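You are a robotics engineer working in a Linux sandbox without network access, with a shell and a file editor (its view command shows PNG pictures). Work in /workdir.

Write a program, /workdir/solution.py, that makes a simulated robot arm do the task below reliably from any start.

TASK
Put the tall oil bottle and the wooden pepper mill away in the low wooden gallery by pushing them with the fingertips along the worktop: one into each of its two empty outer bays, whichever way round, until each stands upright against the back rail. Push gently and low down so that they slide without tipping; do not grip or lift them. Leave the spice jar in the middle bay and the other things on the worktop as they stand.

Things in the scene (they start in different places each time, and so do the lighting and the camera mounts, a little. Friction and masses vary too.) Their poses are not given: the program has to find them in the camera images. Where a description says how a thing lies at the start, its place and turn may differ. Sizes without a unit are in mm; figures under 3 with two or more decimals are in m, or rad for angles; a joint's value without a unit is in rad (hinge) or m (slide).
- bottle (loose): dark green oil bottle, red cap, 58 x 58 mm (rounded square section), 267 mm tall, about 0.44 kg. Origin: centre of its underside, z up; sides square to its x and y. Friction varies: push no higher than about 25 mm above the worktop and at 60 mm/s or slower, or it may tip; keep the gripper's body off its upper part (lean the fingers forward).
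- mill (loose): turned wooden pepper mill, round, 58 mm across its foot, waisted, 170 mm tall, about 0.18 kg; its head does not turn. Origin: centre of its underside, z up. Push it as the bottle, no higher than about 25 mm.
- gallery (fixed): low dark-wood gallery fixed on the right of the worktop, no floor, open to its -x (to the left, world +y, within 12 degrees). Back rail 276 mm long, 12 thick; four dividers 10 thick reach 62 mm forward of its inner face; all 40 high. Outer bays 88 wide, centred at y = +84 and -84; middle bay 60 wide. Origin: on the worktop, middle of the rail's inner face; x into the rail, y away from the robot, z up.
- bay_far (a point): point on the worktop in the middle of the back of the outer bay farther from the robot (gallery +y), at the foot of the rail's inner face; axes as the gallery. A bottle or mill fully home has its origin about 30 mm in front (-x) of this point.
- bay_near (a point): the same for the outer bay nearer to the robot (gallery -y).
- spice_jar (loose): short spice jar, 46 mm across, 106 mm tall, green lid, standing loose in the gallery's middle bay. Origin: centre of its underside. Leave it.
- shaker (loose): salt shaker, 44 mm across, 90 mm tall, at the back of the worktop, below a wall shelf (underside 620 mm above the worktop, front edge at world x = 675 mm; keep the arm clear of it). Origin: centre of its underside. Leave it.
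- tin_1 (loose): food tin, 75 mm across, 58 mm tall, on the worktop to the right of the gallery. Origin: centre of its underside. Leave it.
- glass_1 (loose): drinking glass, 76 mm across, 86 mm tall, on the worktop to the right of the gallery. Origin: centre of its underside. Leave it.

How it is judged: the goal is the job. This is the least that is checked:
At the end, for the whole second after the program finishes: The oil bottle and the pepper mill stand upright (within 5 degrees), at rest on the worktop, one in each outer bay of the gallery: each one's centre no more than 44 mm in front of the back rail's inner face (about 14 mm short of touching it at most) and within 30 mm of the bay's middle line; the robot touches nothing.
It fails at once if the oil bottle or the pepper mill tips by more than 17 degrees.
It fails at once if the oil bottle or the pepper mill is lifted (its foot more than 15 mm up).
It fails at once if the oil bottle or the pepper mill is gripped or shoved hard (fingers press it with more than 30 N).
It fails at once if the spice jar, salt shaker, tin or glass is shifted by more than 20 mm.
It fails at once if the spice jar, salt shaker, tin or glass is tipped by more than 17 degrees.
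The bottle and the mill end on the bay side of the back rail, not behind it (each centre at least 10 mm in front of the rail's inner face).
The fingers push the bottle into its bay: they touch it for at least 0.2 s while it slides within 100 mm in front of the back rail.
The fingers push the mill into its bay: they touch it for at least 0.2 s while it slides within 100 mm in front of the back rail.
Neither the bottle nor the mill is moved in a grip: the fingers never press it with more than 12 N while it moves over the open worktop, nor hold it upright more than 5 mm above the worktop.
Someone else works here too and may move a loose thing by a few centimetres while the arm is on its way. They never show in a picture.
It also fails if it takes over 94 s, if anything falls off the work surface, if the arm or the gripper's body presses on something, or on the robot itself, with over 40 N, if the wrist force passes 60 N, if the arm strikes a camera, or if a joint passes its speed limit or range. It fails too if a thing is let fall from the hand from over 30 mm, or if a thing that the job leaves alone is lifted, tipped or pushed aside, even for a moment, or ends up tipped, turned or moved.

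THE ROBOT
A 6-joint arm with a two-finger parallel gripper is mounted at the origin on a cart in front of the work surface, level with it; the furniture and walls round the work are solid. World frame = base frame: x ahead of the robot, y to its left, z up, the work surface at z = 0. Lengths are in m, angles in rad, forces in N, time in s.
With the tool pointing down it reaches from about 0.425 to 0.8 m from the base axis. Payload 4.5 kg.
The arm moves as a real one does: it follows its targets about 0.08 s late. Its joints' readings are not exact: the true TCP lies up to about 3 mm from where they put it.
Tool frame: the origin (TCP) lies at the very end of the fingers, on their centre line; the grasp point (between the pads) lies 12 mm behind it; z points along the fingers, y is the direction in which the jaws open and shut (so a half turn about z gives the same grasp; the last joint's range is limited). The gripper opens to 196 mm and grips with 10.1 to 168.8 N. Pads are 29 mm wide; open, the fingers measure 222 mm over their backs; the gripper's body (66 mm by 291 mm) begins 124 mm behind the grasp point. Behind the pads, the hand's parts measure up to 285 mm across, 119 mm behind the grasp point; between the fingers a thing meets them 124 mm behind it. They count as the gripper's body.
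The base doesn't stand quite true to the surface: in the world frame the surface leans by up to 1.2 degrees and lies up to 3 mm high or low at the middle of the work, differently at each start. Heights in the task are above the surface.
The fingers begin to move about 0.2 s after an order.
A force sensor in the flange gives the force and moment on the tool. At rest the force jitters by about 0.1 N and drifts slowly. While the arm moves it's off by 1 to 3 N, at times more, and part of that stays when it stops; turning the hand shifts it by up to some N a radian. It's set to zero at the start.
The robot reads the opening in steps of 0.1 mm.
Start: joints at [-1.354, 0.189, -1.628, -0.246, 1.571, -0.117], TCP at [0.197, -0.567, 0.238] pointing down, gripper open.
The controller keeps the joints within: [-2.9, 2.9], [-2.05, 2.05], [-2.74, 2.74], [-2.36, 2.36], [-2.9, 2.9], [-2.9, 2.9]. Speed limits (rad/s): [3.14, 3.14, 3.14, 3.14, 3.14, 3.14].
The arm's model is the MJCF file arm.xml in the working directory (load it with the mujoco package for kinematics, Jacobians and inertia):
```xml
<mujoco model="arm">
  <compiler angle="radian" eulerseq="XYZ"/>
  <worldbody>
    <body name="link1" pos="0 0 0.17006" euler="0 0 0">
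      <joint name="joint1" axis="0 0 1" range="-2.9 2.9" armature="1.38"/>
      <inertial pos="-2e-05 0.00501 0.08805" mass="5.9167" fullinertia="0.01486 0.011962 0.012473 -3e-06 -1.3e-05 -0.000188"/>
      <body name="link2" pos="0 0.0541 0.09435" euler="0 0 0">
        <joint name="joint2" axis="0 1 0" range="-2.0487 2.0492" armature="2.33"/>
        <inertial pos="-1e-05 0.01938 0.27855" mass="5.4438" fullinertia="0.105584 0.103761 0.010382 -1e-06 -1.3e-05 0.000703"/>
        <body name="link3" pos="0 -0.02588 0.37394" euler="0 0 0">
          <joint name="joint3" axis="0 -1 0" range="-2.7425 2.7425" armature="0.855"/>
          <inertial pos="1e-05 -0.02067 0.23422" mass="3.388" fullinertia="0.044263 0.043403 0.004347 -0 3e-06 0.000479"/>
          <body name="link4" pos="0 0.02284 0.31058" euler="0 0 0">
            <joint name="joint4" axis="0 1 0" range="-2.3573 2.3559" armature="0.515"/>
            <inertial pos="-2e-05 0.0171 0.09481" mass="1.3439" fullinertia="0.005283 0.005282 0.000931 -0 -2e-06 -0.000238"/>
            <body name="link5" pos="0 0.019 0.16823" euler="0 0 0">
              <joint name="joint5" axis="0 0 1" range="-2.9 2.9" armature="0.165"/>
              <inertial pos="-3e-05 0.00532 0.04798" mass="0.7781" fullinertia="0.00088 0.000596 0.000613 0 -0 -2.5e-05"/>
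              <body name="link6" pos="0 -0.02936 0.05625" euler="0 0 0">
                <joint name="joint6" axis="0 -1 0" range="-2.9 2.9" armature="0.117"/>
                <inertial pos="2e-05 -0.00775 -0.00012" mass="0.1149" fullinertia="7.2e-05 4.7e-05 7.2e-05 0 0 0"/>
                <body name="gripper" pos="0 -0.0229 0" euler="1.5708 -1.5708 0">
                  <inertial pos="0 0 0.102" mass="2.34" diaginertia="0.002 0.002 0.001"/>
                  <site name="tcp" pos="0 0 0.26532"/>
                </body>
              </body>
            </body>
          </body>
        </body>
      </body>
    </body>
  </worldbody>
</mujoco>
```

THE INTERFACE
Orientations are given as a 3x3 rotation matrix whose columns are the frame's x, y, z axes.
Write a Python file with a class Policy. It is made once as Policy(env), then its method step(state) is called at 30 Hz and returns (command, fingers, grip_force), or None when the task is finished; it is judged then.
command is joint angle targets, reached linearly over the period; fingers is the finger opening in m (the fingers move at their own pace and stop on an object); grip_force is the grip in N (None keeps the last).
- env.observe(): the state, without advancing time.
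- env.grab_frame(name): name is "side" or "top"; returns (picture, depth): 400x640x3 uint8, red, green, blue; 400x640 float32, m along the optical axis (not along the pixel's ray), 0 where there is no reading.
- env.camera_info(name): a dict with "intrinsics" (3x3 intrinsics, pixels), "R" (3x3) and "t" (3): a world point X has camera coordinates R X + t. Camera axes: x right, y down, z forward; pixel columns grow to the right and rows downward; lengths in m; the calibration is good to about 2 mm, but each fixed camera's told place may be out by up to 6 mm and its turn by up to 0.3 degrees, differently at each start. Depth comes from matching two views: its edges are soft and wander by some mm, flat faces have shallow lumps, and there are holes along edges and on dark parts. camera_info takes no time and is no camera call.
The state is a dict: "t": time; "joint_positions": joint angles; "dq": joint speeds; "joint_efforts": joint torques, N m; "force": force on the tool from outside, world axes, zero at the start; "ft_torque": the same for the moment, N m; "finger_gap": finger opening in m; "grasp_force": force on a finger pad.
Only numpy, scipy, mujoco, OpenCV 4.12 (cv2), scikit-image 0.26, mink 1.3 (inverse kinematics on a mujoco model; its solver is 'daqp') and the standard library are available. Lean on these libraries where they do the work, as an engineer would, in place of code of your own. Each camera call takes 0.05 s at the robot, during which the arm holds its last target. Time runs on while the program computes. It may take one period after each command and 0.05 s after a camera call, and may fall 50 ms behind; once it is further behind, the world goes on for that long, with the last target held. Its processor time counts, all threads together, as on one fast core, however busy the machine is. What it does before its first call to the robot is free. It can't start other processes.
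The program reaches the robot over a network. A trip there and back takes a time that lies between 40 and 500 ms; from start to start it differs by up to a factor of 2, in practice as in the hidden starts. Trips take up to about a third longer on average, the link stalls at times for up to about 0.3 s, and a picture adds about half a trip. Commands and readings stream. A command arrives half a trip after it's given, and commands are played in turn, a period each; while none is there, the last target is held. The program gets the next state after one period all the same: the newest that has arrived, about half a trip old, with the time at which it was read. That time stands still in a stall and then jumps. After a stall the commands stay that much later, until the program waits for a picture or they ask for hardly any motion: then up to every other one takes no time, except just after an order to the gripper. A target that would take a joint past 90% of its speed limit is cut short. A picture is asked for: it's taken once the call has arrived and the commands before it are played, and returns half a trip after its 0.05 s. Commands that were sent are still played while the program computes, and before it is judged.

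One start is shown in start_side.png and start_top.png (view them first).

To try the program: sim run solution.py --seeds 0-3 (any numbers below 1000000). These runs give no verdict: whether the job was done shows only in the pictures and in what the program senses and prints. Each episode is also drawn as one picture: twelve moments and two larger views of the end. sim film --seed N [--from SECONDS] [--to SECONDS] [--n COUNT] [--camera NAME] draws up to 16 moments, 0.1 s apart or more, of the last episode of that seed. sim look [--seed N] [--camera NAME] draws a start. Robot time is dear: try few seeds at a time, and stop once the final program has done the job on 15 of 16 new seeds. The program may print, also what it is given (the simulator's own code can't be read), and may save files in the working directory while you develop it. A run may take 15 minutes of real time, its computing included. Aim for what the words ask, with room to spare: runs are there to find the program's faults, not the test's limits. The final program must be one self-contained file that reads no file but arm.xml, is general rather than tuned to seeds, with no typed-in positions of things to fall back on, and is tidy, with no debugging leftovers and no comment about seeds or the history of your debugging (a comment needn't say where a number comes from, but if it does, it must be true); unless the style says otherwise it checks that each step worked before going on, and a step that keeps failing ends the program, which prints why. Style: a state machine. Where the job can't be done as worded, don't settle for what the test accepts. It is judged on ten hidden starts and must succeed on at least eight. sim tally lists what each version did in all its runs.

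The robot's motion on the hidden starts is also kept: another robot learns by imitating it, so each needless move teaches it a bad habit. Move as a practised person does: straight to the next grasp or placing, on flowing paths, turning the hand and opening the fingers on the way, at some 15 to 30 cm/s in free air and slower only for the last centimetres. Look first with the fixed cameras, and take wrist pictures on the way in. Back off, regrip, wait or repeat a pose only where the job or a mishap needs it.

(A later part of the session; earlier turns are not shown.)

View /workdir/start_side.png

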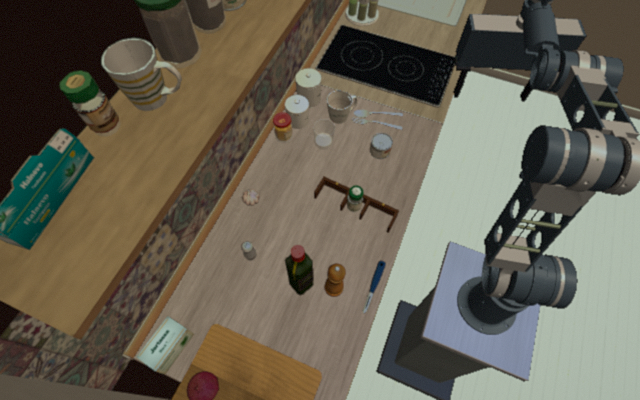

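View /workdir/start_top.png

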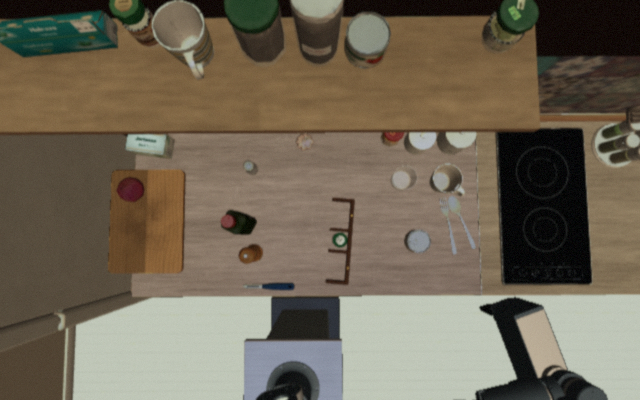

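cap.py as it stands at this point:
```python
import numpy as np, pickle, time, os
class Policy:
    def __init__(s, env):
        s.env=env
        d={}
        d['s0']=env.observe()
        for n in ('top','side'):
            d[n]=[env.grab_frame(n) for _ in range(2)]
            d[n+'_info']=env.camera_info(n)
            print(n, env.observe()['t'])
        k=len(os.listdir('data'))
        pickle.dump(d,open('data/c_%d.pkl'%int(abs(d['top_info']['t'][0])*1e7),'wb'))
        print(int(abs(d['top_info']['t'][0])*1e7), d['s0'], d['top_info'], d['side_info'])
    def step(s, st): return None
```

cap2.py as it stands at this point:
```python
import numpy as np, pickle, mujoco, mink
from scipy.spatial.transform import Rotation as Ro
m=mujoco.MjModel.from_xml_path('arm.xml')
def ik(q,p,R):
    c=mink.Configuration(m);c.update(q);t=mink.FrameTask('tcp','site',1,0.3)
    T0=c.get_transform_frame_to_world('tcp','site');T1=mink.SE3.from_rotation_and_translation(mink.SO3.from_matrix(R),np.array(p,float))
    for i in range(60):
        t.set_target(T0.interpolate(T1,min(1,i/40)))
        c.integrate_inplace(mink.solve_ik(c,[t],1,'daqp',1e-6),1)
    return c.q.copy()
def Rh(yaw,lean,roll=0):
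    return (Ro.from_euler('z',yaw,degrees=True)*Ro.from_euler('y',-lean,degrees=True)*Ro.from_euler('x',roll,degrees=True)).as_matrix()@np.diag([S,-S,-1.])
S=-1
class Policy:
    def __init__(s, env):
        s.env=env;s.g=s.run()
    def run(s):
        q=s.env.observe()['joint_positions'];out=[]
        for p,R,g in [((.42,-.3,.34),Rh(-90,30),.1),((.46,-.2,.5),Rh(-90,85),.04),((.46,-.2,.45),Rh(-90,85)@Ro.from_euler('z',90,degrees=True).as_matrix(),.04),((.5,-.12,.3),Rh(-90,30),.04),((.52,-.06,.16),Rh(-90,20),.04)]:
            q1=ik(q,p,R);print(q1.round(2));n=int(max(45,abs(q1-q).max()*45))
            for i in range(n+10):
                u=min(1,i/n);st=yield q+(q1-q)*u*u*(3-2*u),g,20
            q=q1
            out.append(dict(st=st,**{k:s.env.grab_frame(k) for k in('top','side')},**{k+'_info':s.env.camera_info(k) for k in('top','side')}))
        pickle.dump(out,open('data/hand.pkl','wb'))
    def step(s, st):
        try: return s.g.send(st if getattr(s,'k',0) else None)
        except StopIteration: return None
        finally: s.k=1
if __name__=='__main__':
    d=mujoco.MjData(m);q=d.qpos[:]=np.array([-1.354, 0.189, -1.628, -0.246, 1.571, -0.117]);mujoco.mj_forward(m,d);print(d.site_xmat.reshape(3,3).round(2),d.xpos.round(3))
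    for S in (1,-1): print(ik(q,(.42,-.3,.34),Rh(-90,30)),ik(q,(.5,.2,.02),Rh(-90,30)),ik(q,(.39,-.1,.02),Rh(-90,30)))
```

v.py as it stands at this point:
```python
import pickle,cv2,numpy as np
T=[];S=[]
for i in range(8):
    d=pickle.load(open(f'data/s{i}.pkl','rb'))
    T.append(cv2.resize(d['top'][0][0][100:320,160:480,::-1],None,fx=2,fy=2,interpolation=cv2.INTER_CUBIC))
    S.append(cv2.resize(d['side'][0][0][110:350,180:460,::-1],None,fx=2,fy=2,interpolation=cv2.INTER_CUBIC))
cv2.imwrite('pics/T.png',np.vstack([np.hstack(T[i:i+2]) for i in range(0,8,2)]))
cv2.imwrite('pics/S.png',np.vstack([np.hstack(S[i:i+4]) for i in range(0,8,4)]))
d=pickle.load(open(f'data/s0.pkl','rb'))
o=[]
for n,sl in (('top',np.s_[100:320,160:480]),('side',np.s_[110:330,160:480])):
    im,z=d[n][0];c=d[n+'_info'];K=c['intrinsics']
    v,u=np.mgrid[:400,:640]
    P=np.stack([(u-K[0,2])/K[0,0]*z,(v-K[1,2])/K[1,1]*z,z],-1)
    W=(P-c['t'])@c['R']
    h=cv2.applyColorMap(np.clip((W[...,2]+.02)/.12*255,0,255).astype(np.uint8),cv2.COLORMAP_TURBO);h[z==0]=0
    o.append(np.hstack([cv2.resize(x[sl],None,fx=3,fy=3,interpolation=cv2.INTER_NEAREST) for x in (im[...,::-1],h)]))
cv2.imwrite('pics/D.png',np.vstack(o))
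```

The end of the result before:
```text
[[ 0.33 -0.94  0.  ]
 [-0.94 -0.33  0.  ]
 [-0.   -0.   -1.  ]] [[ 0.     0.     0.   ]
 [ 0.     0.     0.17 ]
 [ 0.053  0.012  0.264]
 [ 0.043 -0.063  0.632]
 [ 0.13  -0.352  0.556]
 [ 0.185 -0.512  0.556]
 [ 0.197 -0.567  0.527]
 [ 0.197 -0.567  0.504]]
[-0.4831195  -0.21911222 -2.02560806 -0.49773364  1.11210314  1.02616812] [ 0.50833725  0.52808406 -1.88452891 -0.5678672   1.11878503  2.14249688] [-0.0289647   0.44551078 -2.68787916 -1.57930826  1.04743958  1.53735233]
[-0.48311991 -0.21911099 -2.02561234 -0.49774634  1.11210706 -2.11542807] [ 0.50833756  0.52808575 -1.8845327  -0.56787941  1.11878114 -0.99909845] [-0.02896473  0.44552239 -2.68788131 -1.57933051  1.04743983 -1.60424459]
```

```bash
cd /workdir; sed -i 's/^S=-1/S=1/' cap2.py; sim run cap2.py --seeds 1; ls pics; cat > v2.py <<'E'
import pickle,cv2,numpy as np
o=pickle.load(open('data/hand.pkl','rb'))
cv2.imwrite('pics/H.png',np.vstack([np.hstack([cv2.resize(d[n][0][...,::-1],None,fx=1.5,fy=1.5,interpolation=cv2.INTER_CUBIC) for n in('top','side')]) for d in (o[1],o[2],o[4])]))
for d in o: print(d['st']['force'],d['st']['finger_gap'])
E
python v2.py
```

View /workdir/pics/H.png

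```text
seed 1: ran (15.24 s)
  peaks (forces smoothed over 0.04 s; joint_speed as a share of its limit): {'wrist_N': 2.26, 'joint_speed': 0.32}
  printed:
    [-0.48 -0.22 -2.03 -0.5   1.11  1.03]
    [ 0.1   0.04 -1.34  1.04  0.13  2.42]
    [ 0.07  0.01 -2.35 -1.03  0.07  2.9 ]
    [-0.06 -0.08 -1.88 -0.26  1.05  1.5 ]
    [-0.04  0.11 -2.08 -0.64  1.22  1.53]
seed 1 drawn, picture: /workdir/pics/film_9_1.png
1 run
D.png
S.png
T.png
film_9_1.png
[-1.37502559  1.56199281  1.8517663 ] 0.099964
[-1.10279464  6.50992579  1.57391936] 0.040066000000000004
[-6.82323986  6.83948702 -1.55564479] 0.039932
[-1.09656171  1.29000225  1.42328171] 0.040066000000000004
[-0.9937075   1.02015563  2.12270252] 0.040066000000000004
```

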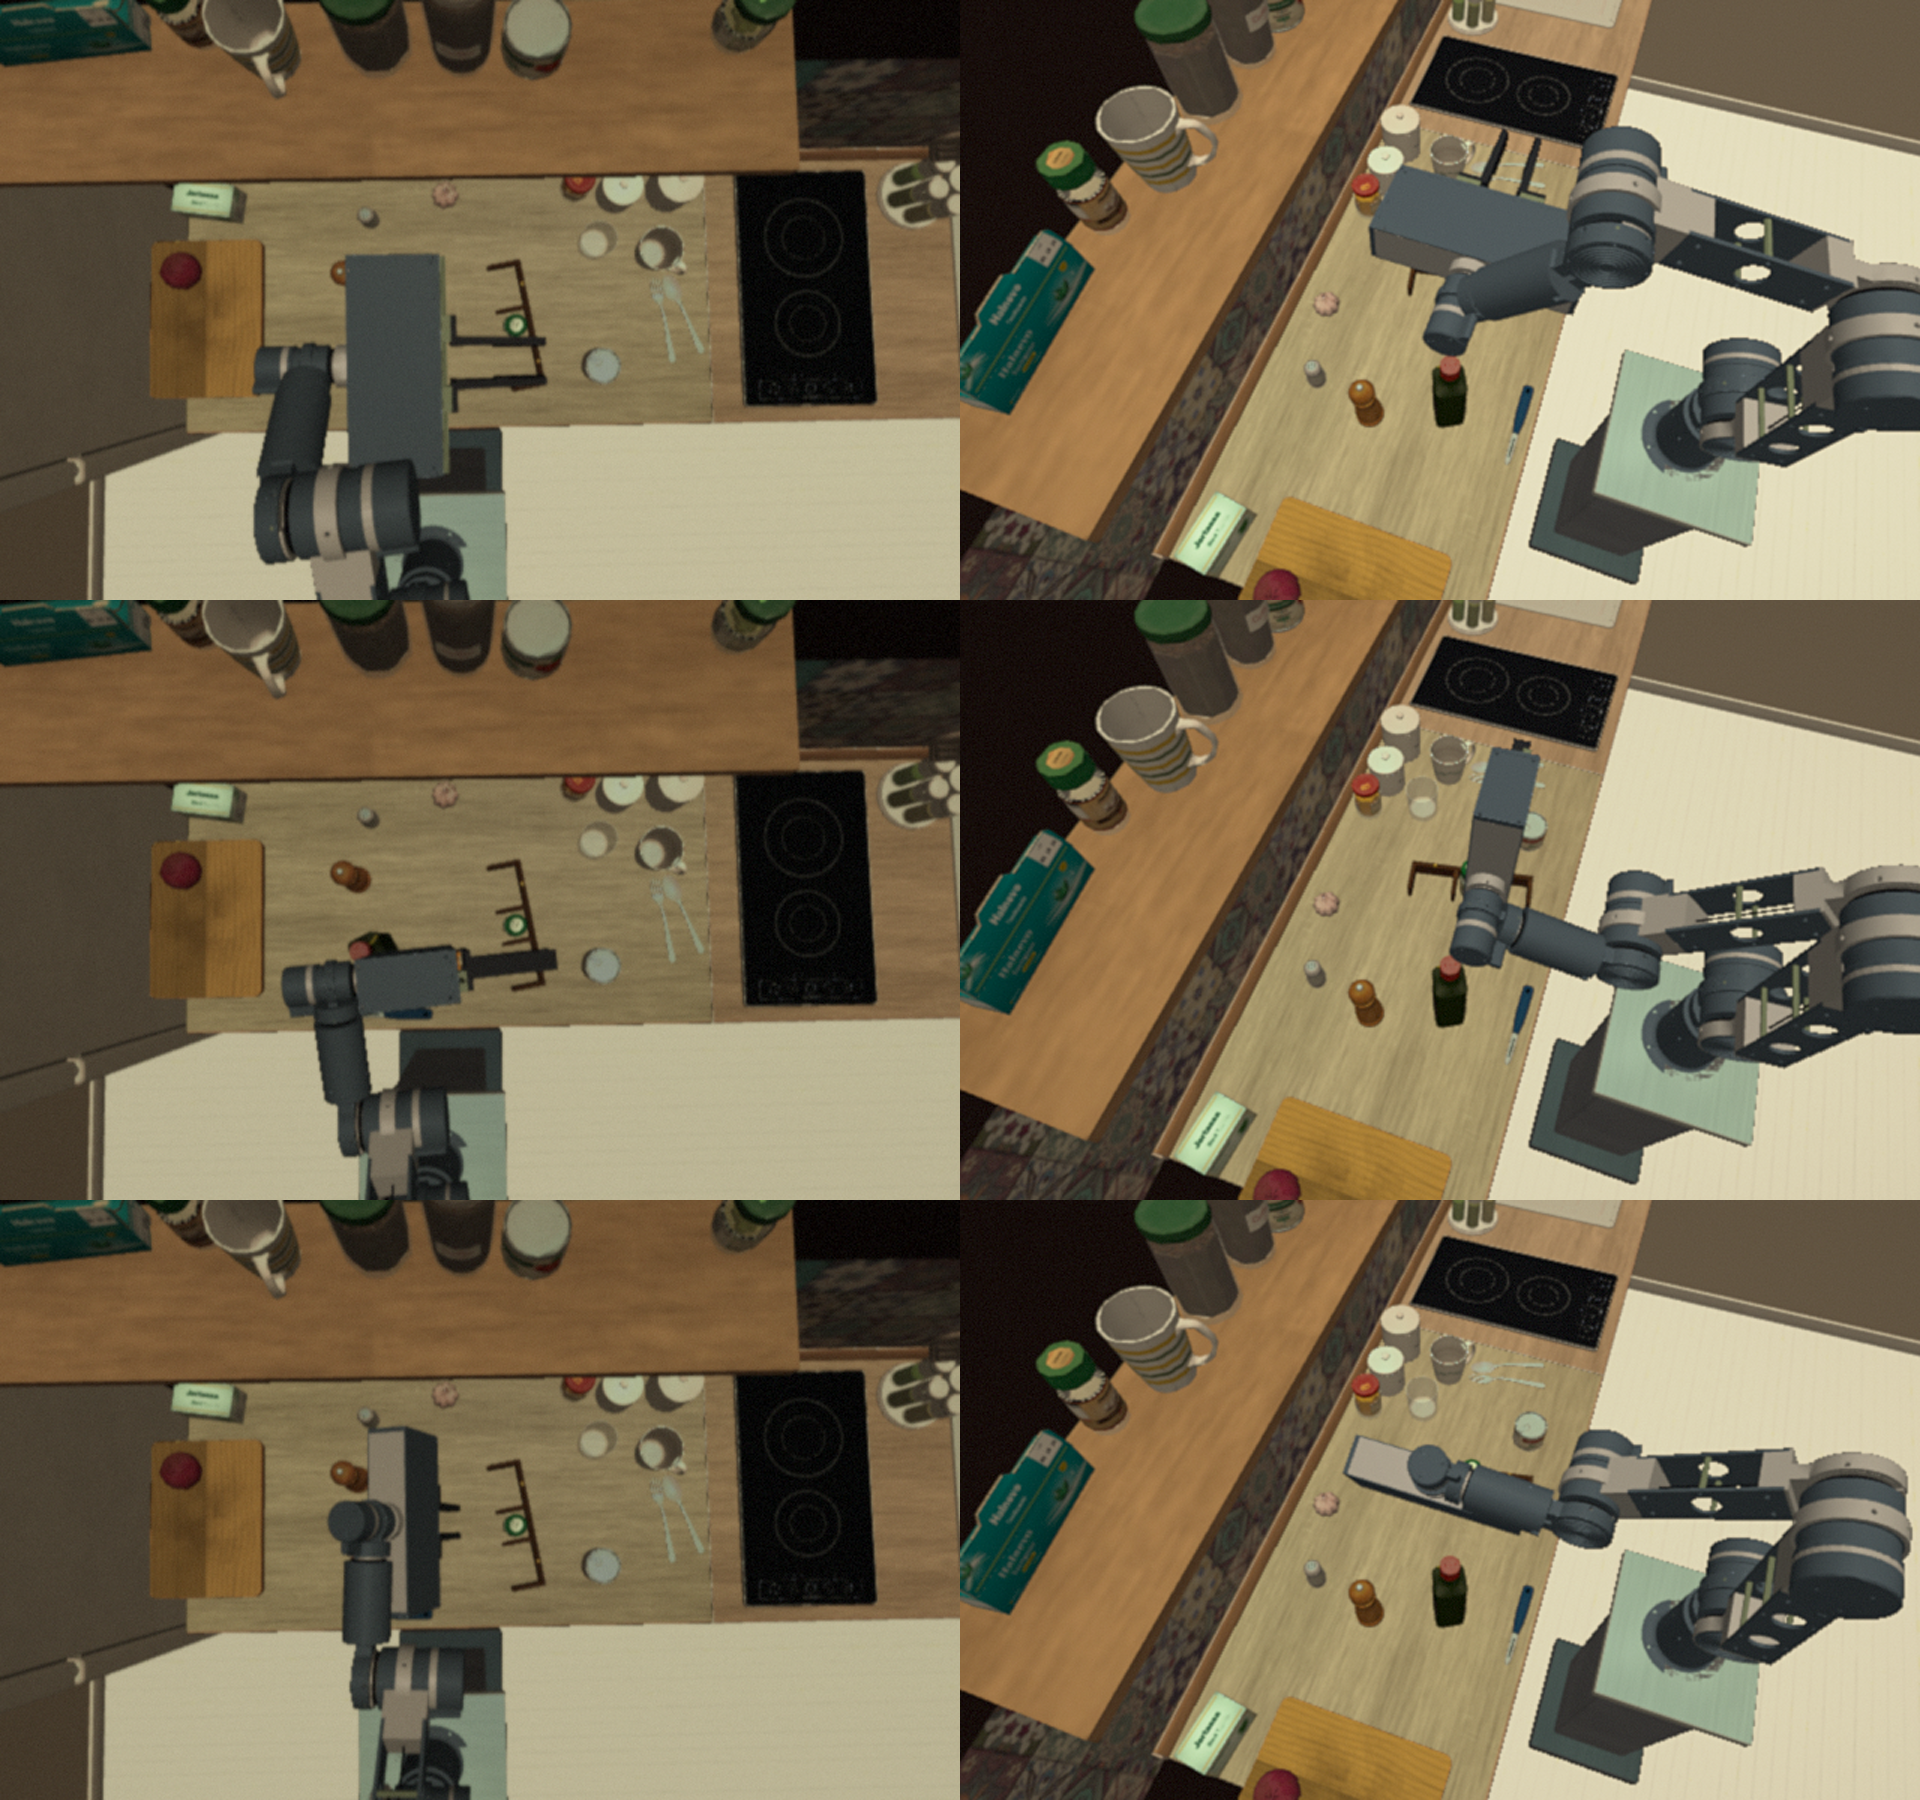

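```bash
cd /workdir; cat > v3.py <<'E'
import pickle,cv2,numpy as np,mujoco,itertools
m=mujoco.MjModel.from_xml_path('arm.xml');D=mujoco.MjData(m)
o=pickle.load(open('data/hand.pkl','rb'))
rows=[]
for d,n in((o[1],'top'),(o[2],'top'),(o[4],'top'),(o[1],'side')):
    D.qpos[:]=d['st']['joint_positions'];mujoco.mj_kinematics(m,D);p=D.site_xpos[0];R=D.site_xmat[0].reshape(3,3)
    c=d[n+'_info']
    def pr(X):
        Y=(X@R.T+p)@c['R'].T+c['t'];Y=Y@c['intrinsics'].T;return Y[:,:2]/Y[:,2:]
    u0=(pr(np.array([[0,0,-.13]]))[0]-[85,85]).astype(int);s=5
    im=cv2.resize(d[n][0][u0[1]:u0[1]+170,u0[0]:u0[0]+170,::-1],None,fx=s,fy=s,interpolation=cv2.INTER_CUBIC)
    im=(255*(im/255.)**.6).astype(np.uint8)
    for b in([(-.033,.033),(-.1455,.1455),(-.136,-.255)],[(-.0145,.0145),(.02,.033),(0,-.131)],[(-.0145,.0145),(-.02,-.033),(0,-.131)]):
        U=(pr(np.array(list(itertools.product(*b))))-u0+.5)*s-.5
        cv2.polylines(im,[cv2.convexHull(U.round().astype(np.int32))],True,(0,255,255),1)
    rows.append(im)
cv2.imwrite('pics/H.png',np.vstack([np.hstack(rows[:2]),np.hstack(rows[2:])]))
E
python v3.py
```

View /workdir/pics/H.png

View /workdir/pics/film_9_1.png

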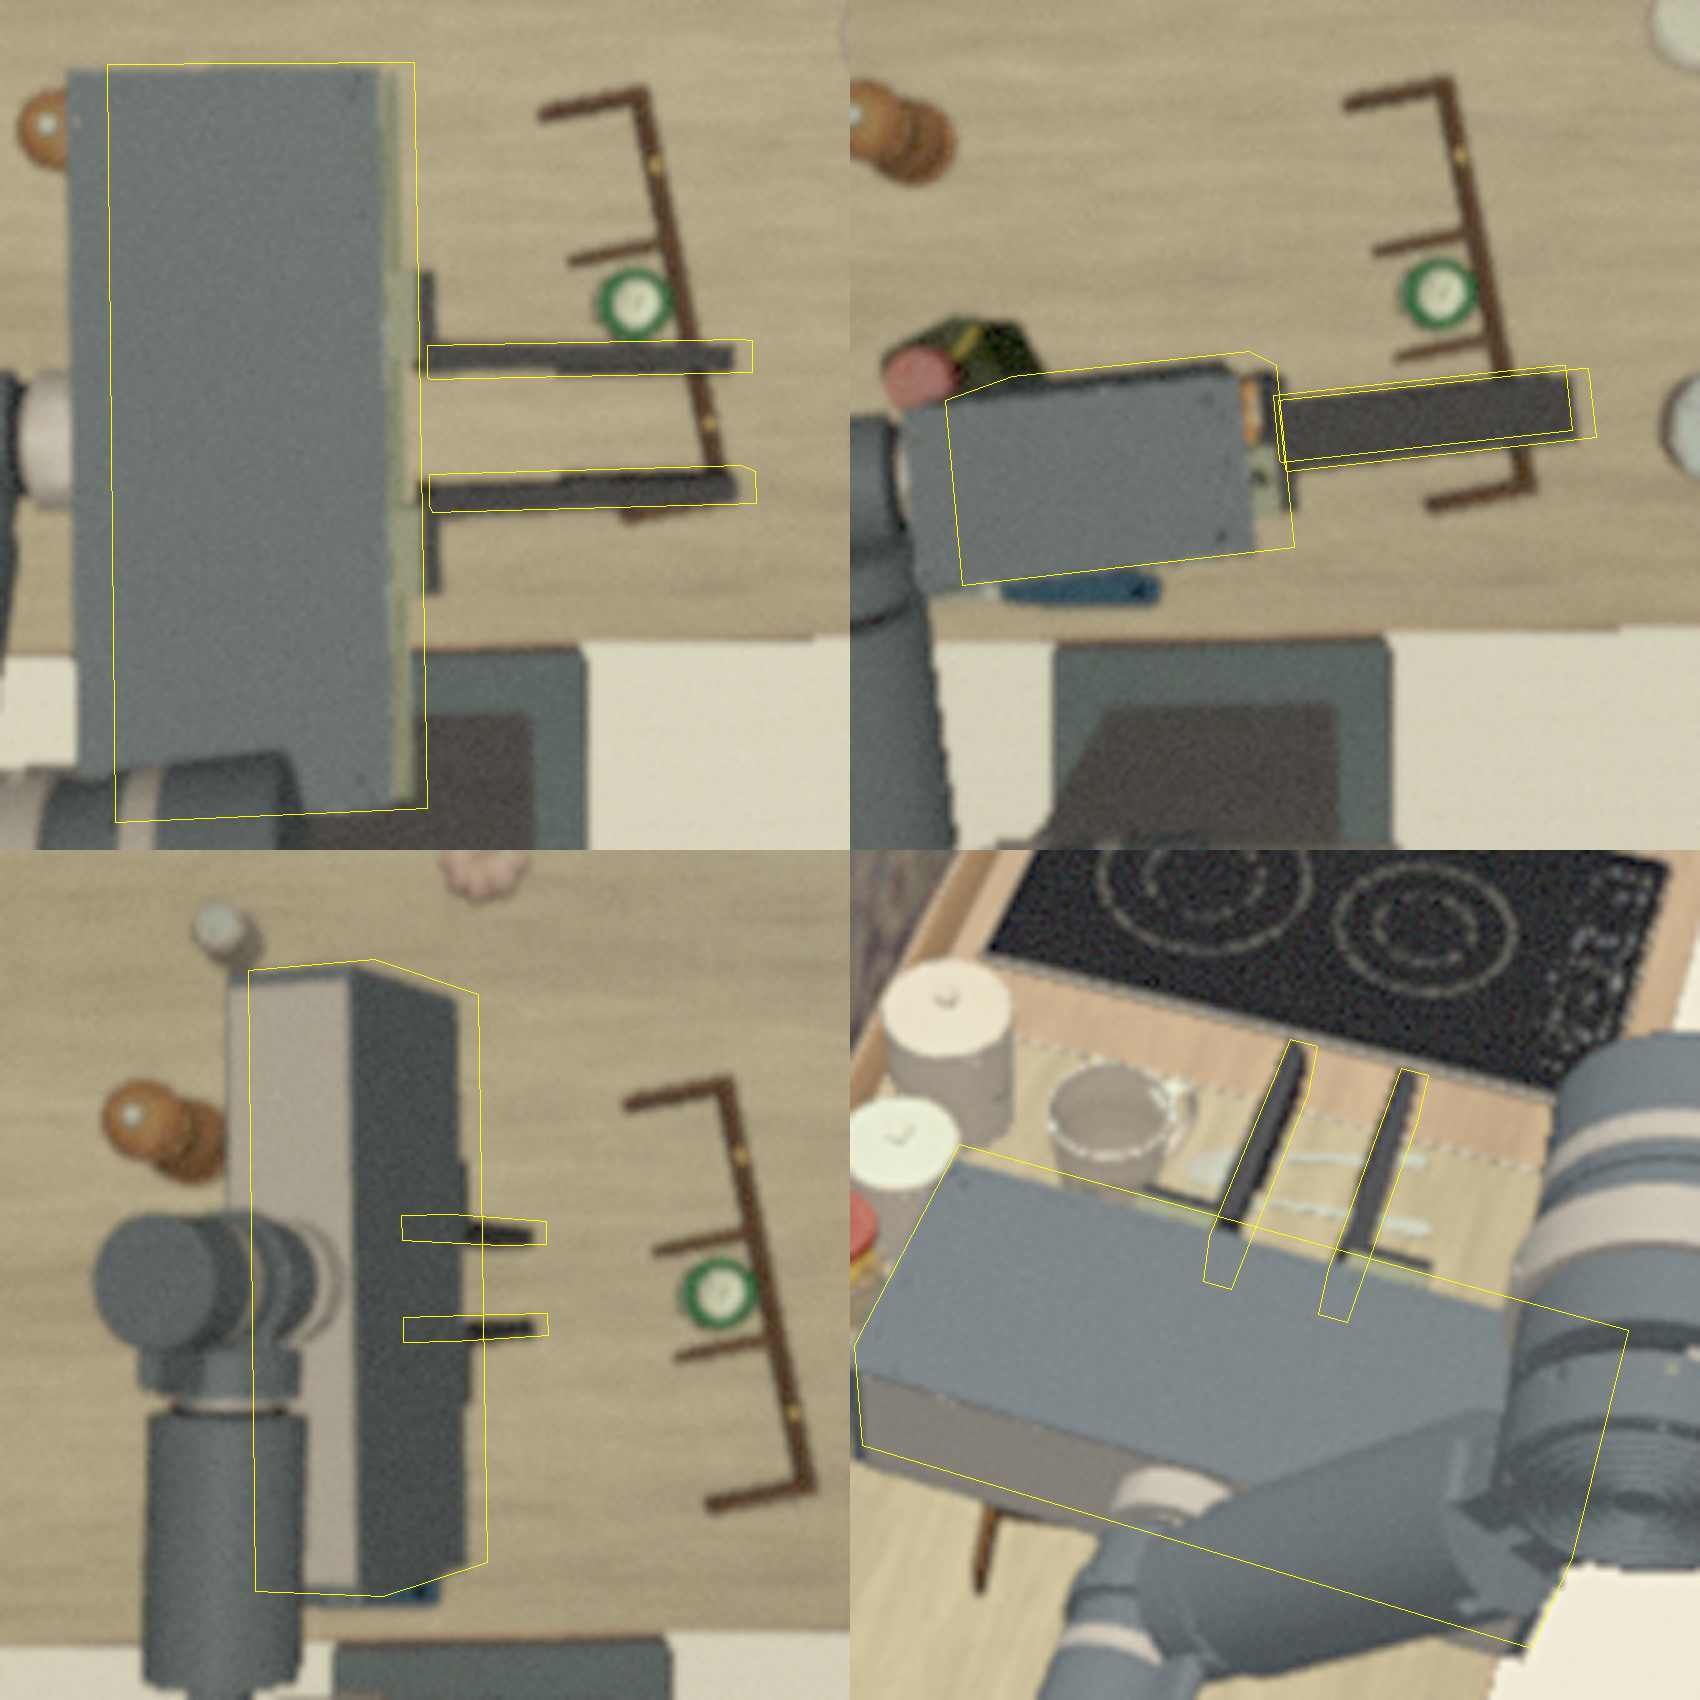

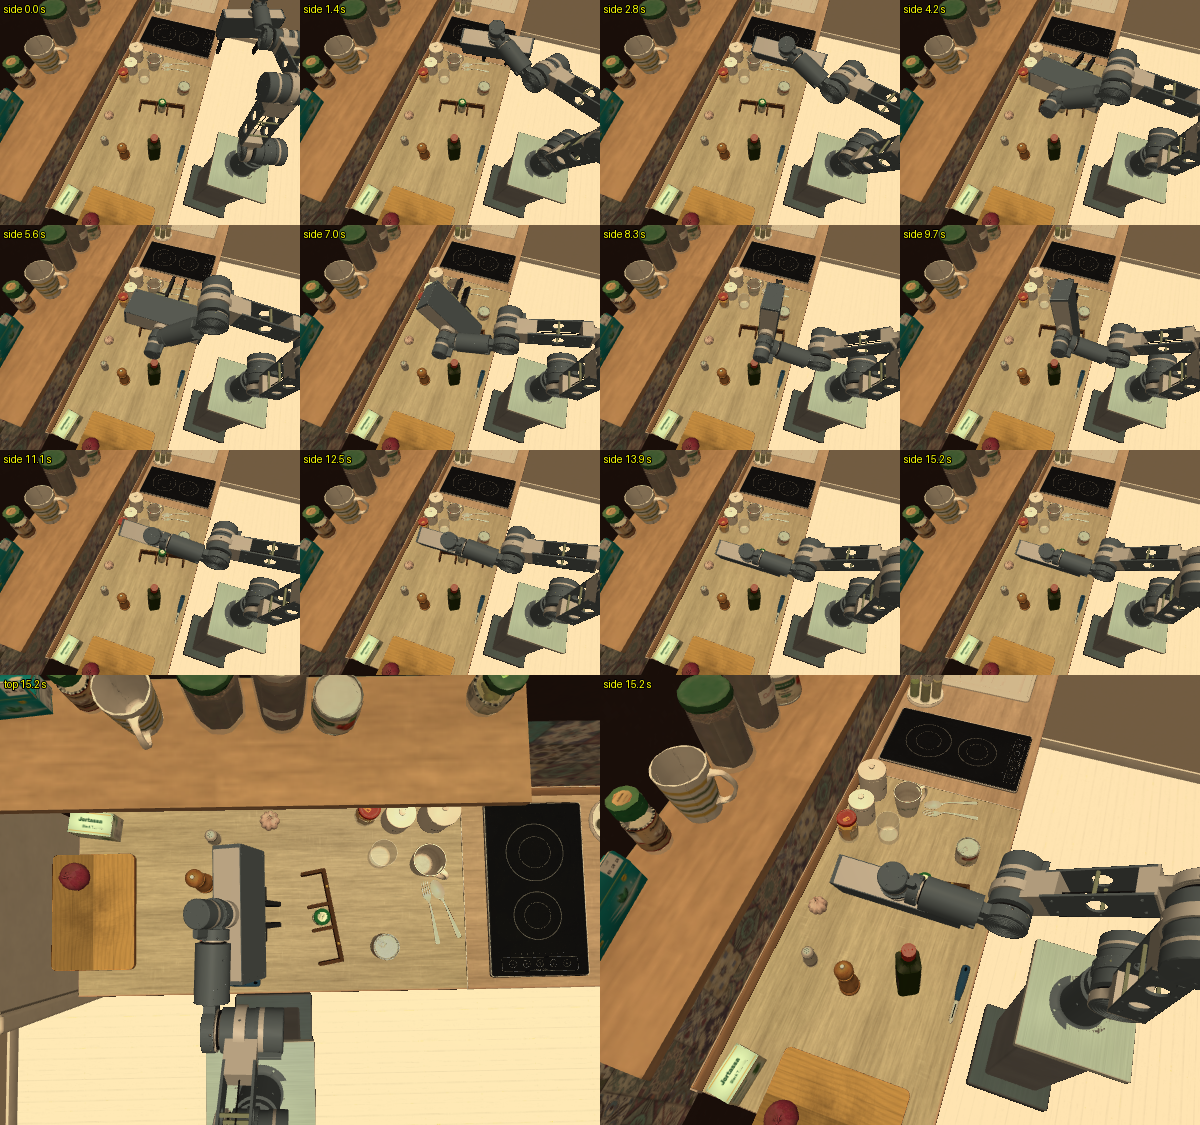

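```bash
cd /workdir; sed -i 's/print(int(abs(d\[.top_info.\]\[.t.\]\[0\])\*1e7).*/print("ID",int(abs(d["top_info"]["t"][0])*1e7))/; s/range(2)/range(1)/; /print(n, env/d' cap.py; sim run cap.py --seeds 8-23 > log.txt; i=8; for k in $(grep ID log.txt | awk '{print $NF}'); do mv data/c_$k.pkl data/s$i.pkl; i=$((i+1)); done; ls data
cat > v4.py <<'E'
import pickle,cv2,numpy as np
T=[];M=[]
for i in range(24):
    d=pickle.load(open(f'data/s{i}.pkl','rb'))
    if i>=8:T.append(cv2.resize(d['top'][0][0][110:310,170:410,::-1],None,fx=2,fy=2,interpolation=cv2.INTER_CUBIC))
    s=''
    for n in('top','side'):
        im,z=d[n][0];c=d[n+'_info'];K=c['intrinsics']
        v,u=np.mgrid[:400,:640]
        W=(np.stack([(u-K[0,2])/K[0,0]*z,(v-K[1,2])/K[1,1]*z,z],-1)-c['t'])@c['R']
        k=(z>0)&(W[...,0]>.36)&(W[...,0]<.74)&(abs(W[...,1])<.3)&(abs(W[...,2])<.03)
        P=W[k];A=np.c_[P[:,0]-.55,P[:,1],np.ones(len(P))];g=np.ones(len(P),bool)
        for _ in range(4):
            a=np.linalg.lstsq(A[g],P[g,2],rcond=None)[0];r=P[:,2]-A@a;g=abs(r)<2.5*r[g].std()
        kc=(z>0)&(abs(W[...,0]-.1)<.03)&(abs(W[...,1]-.1)<.03)&(abs(W[...,2])<.03)
        kw=(z>0)&(W[...,0]>.35)&(W[...,0]<.7)&(W[...,1]>.4)&(W[...,2]>.15)&(W[...,2]<.5)
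        s+=f' {n} tilt {np.degrees(a[:2]).round(2)} z {a[2]*1e3:5.1f} cart {np.median(W[kc][:,2])*1e3:5.1f} wall {np.percentile(W[kw][:,1],5) if kw.any() else 0:.3f}'
        if i in(0,4,6):
            bg=np.median(im[k][g],axis=0);r=im/bg
            sl=np.s_[110:330,170:430]
            M.append(cv2.resize(np.clip(np.hstack([r[sl][...,2]*200,r[sl][...,1]*200,(r[sl][...,0]-r[sl][...,1])*300+100]),0,255).astype(np.uint8),None,fx=1.3,fy=1.3))
    print(i,s)
cv2.imwrite('pics/T.png',np.vstack([np.hstack(T[i:i+4]) for i in range(0,16,4)]))
cv2.imwrite('pics/M.png',np.vstack([np.hstack(M[i:i+2]) for i in range(0,6,2)]))
E
python v4.py
```

View /workdir/pics/T.png

View /workdir/pics/M.png

```text
hand.pkl
s0.pkl
s1.pkl
s10.pkl
s11.pkl
s12.pkl
s13.pkl
s14.pkl
s15.pkl
s16.pkl
s17.pkl
s18.pkl
s19.pkl
s2.pkl
s20.pkl
s21.pkl
s22.pkl
s23.pkl
s3.pkl
s4.pkl
s5.pkl
s6.pkl
s7.pkl
s8.pkl
s9.pkl
0  top tilt [0.03 0.62] z   8.4 cart   9.8 wall 0.606 side tilt [-0.18  0.73] z  -6.0 cart  -4.1 wall 0.000
1  top tilt [-1.19  0.01] z  -2.7 cart   5.5 wall 0.618 side tilt [-1.3  -0.22] z  -8.3 cart   2.7 wall 0.000
2  top tilt [0.27 0.97] z   7.7 cart   7.4 wall 0.605 side tilt [0.35 0.85] z   0.4 cart  -2.4 wall 0.000
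3  top tilt [ 1.09 -0.  ] z  -3.2 cart  -9.6 wall 0.607 side tilt [ 1.27 -0.02] z   2.1 cart  -9.2 wall 0.000
4  top tilt [-0.61 -0.14] z  -2.1 cart   3.2 wall 0.616 side tilt [-0.74 -0.15] z   6.5 cart  11.2 wall 0.000
5  top tilt [0.12 1.03] z   5.1 cart   7.1 wall 0.602 side tilt [0.01 0.99] z   3.0 cart   3.7 wall 0.000
6  top tilt [-0.85  0.07] z   8.1 cart  14.7 wall 0.607 side tilt [-0.66  0.21] z   5.4 cart   8.8 wall 0.000
7  top tilt [0.62 0.96] z  -1.5 cart  -7.1 wall 0.607 side tilt [0.54 0.79] z   0.0 cart  -3.9 wall 0.000
8  top tilt [-0.5  -0.05] z   3.0 cart   7.8 wall 0.607 side tilt [-0.36 -0.17] z   4.0 cart   6.3 wall 0.000
9  top tilt [-0.66 -0.59] z   6.8 cart  12.9 wall 0.612 side tilt [-1.07 -0.28] z  -8.2 cart  -0.1 wall 0.000
10  top tilt [-0.69  0.67] z   2.6 cart   9.2 wall 0.609 side tilt [-0.95  0.5 ] z  -5.4 cart   4.7 wall 0.000
11  top tilt [ 0.17 -0.44] z   3.5 cart   1.5 wall 0.607 side tilt [ 0.44 -0.24] z   1.2 cart  -3.6 wall 0.000
12  top tilt [ 0.67 -0.48] z  -2.3 cart -10.4 wall 0.617 side tilt [ 0.8  -0.54] z  -1.0 cart  -9.5 wall 0.000
13  top tilt [-0.4   0.42] z   9.0 cart  14.2 wall 0.609 side tilt [-0.86  0.24] z   2.8 cart  10.8 wall 0.000
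14  top tilt [ 0.44 -0.57] z  -4.3 cart  -8.8 wall 0.622 side tilt [ 0.56 -0.39] z  -5.7 cart -12.2 wall 0.000
15  top tilt [0.15 0.97] z   2.8 cart   4.1 wall 0.606 side tilt [0.1  0.85] z  -2.0 cart   0.7 wall 0.000
16  top tilt [-0.29 -0.73] z  -6.6 cart  -6.5 wall 0.613 side tilt [-0.02 -0.47] z   0.9 cart  -0.8 wall 0.000
17  top tilt [0.03 0.92] z   2.0 cart   2.1 wall 0.609 side tilt [0.03 0.61] z   4.8 cart   4.3 wall 0.000
18  top tilt [0.88 0.36] z  -5.2 cart -12.9 wall 0.614 side tilt [0.97 0.42] z  -0.0 cart  -7.5 wall 0.000
19  top tilt [0.76 0.7 ] z   2.2 cart  -3.4 wall 0.612 side tilt [0.64 0.51] z   0.7 cart  -5.4 wall 0.000
20  top tilt [ 0.5  -0.93] z   7.4 cart   1.0 wall 0.607 side tilt [ 0.67 -1.01] z  -2.0 cart  -9.9 wall 0.000
21  top tilt [-0.76 -0.36] z  -1.0 cart   4.2 wall 0.622 side tilt [-1.14 -0.5 ] z  -0.5 cart   6.7 wall 0.000
22  top tilt [-0.42 -0.38] z   0.4 cart   3.1 wall 0.609 side tilt [-0.71 -0.17] z  -1.3 cart   1.5 wall 0.000
23  top tilt [ 0.49 -0.59] z   0.4 cart  -4.5 wall 0.610 side tilt [ 0.34 -0.44] z  -1.3 cart  -4.2 wall 0.000
```

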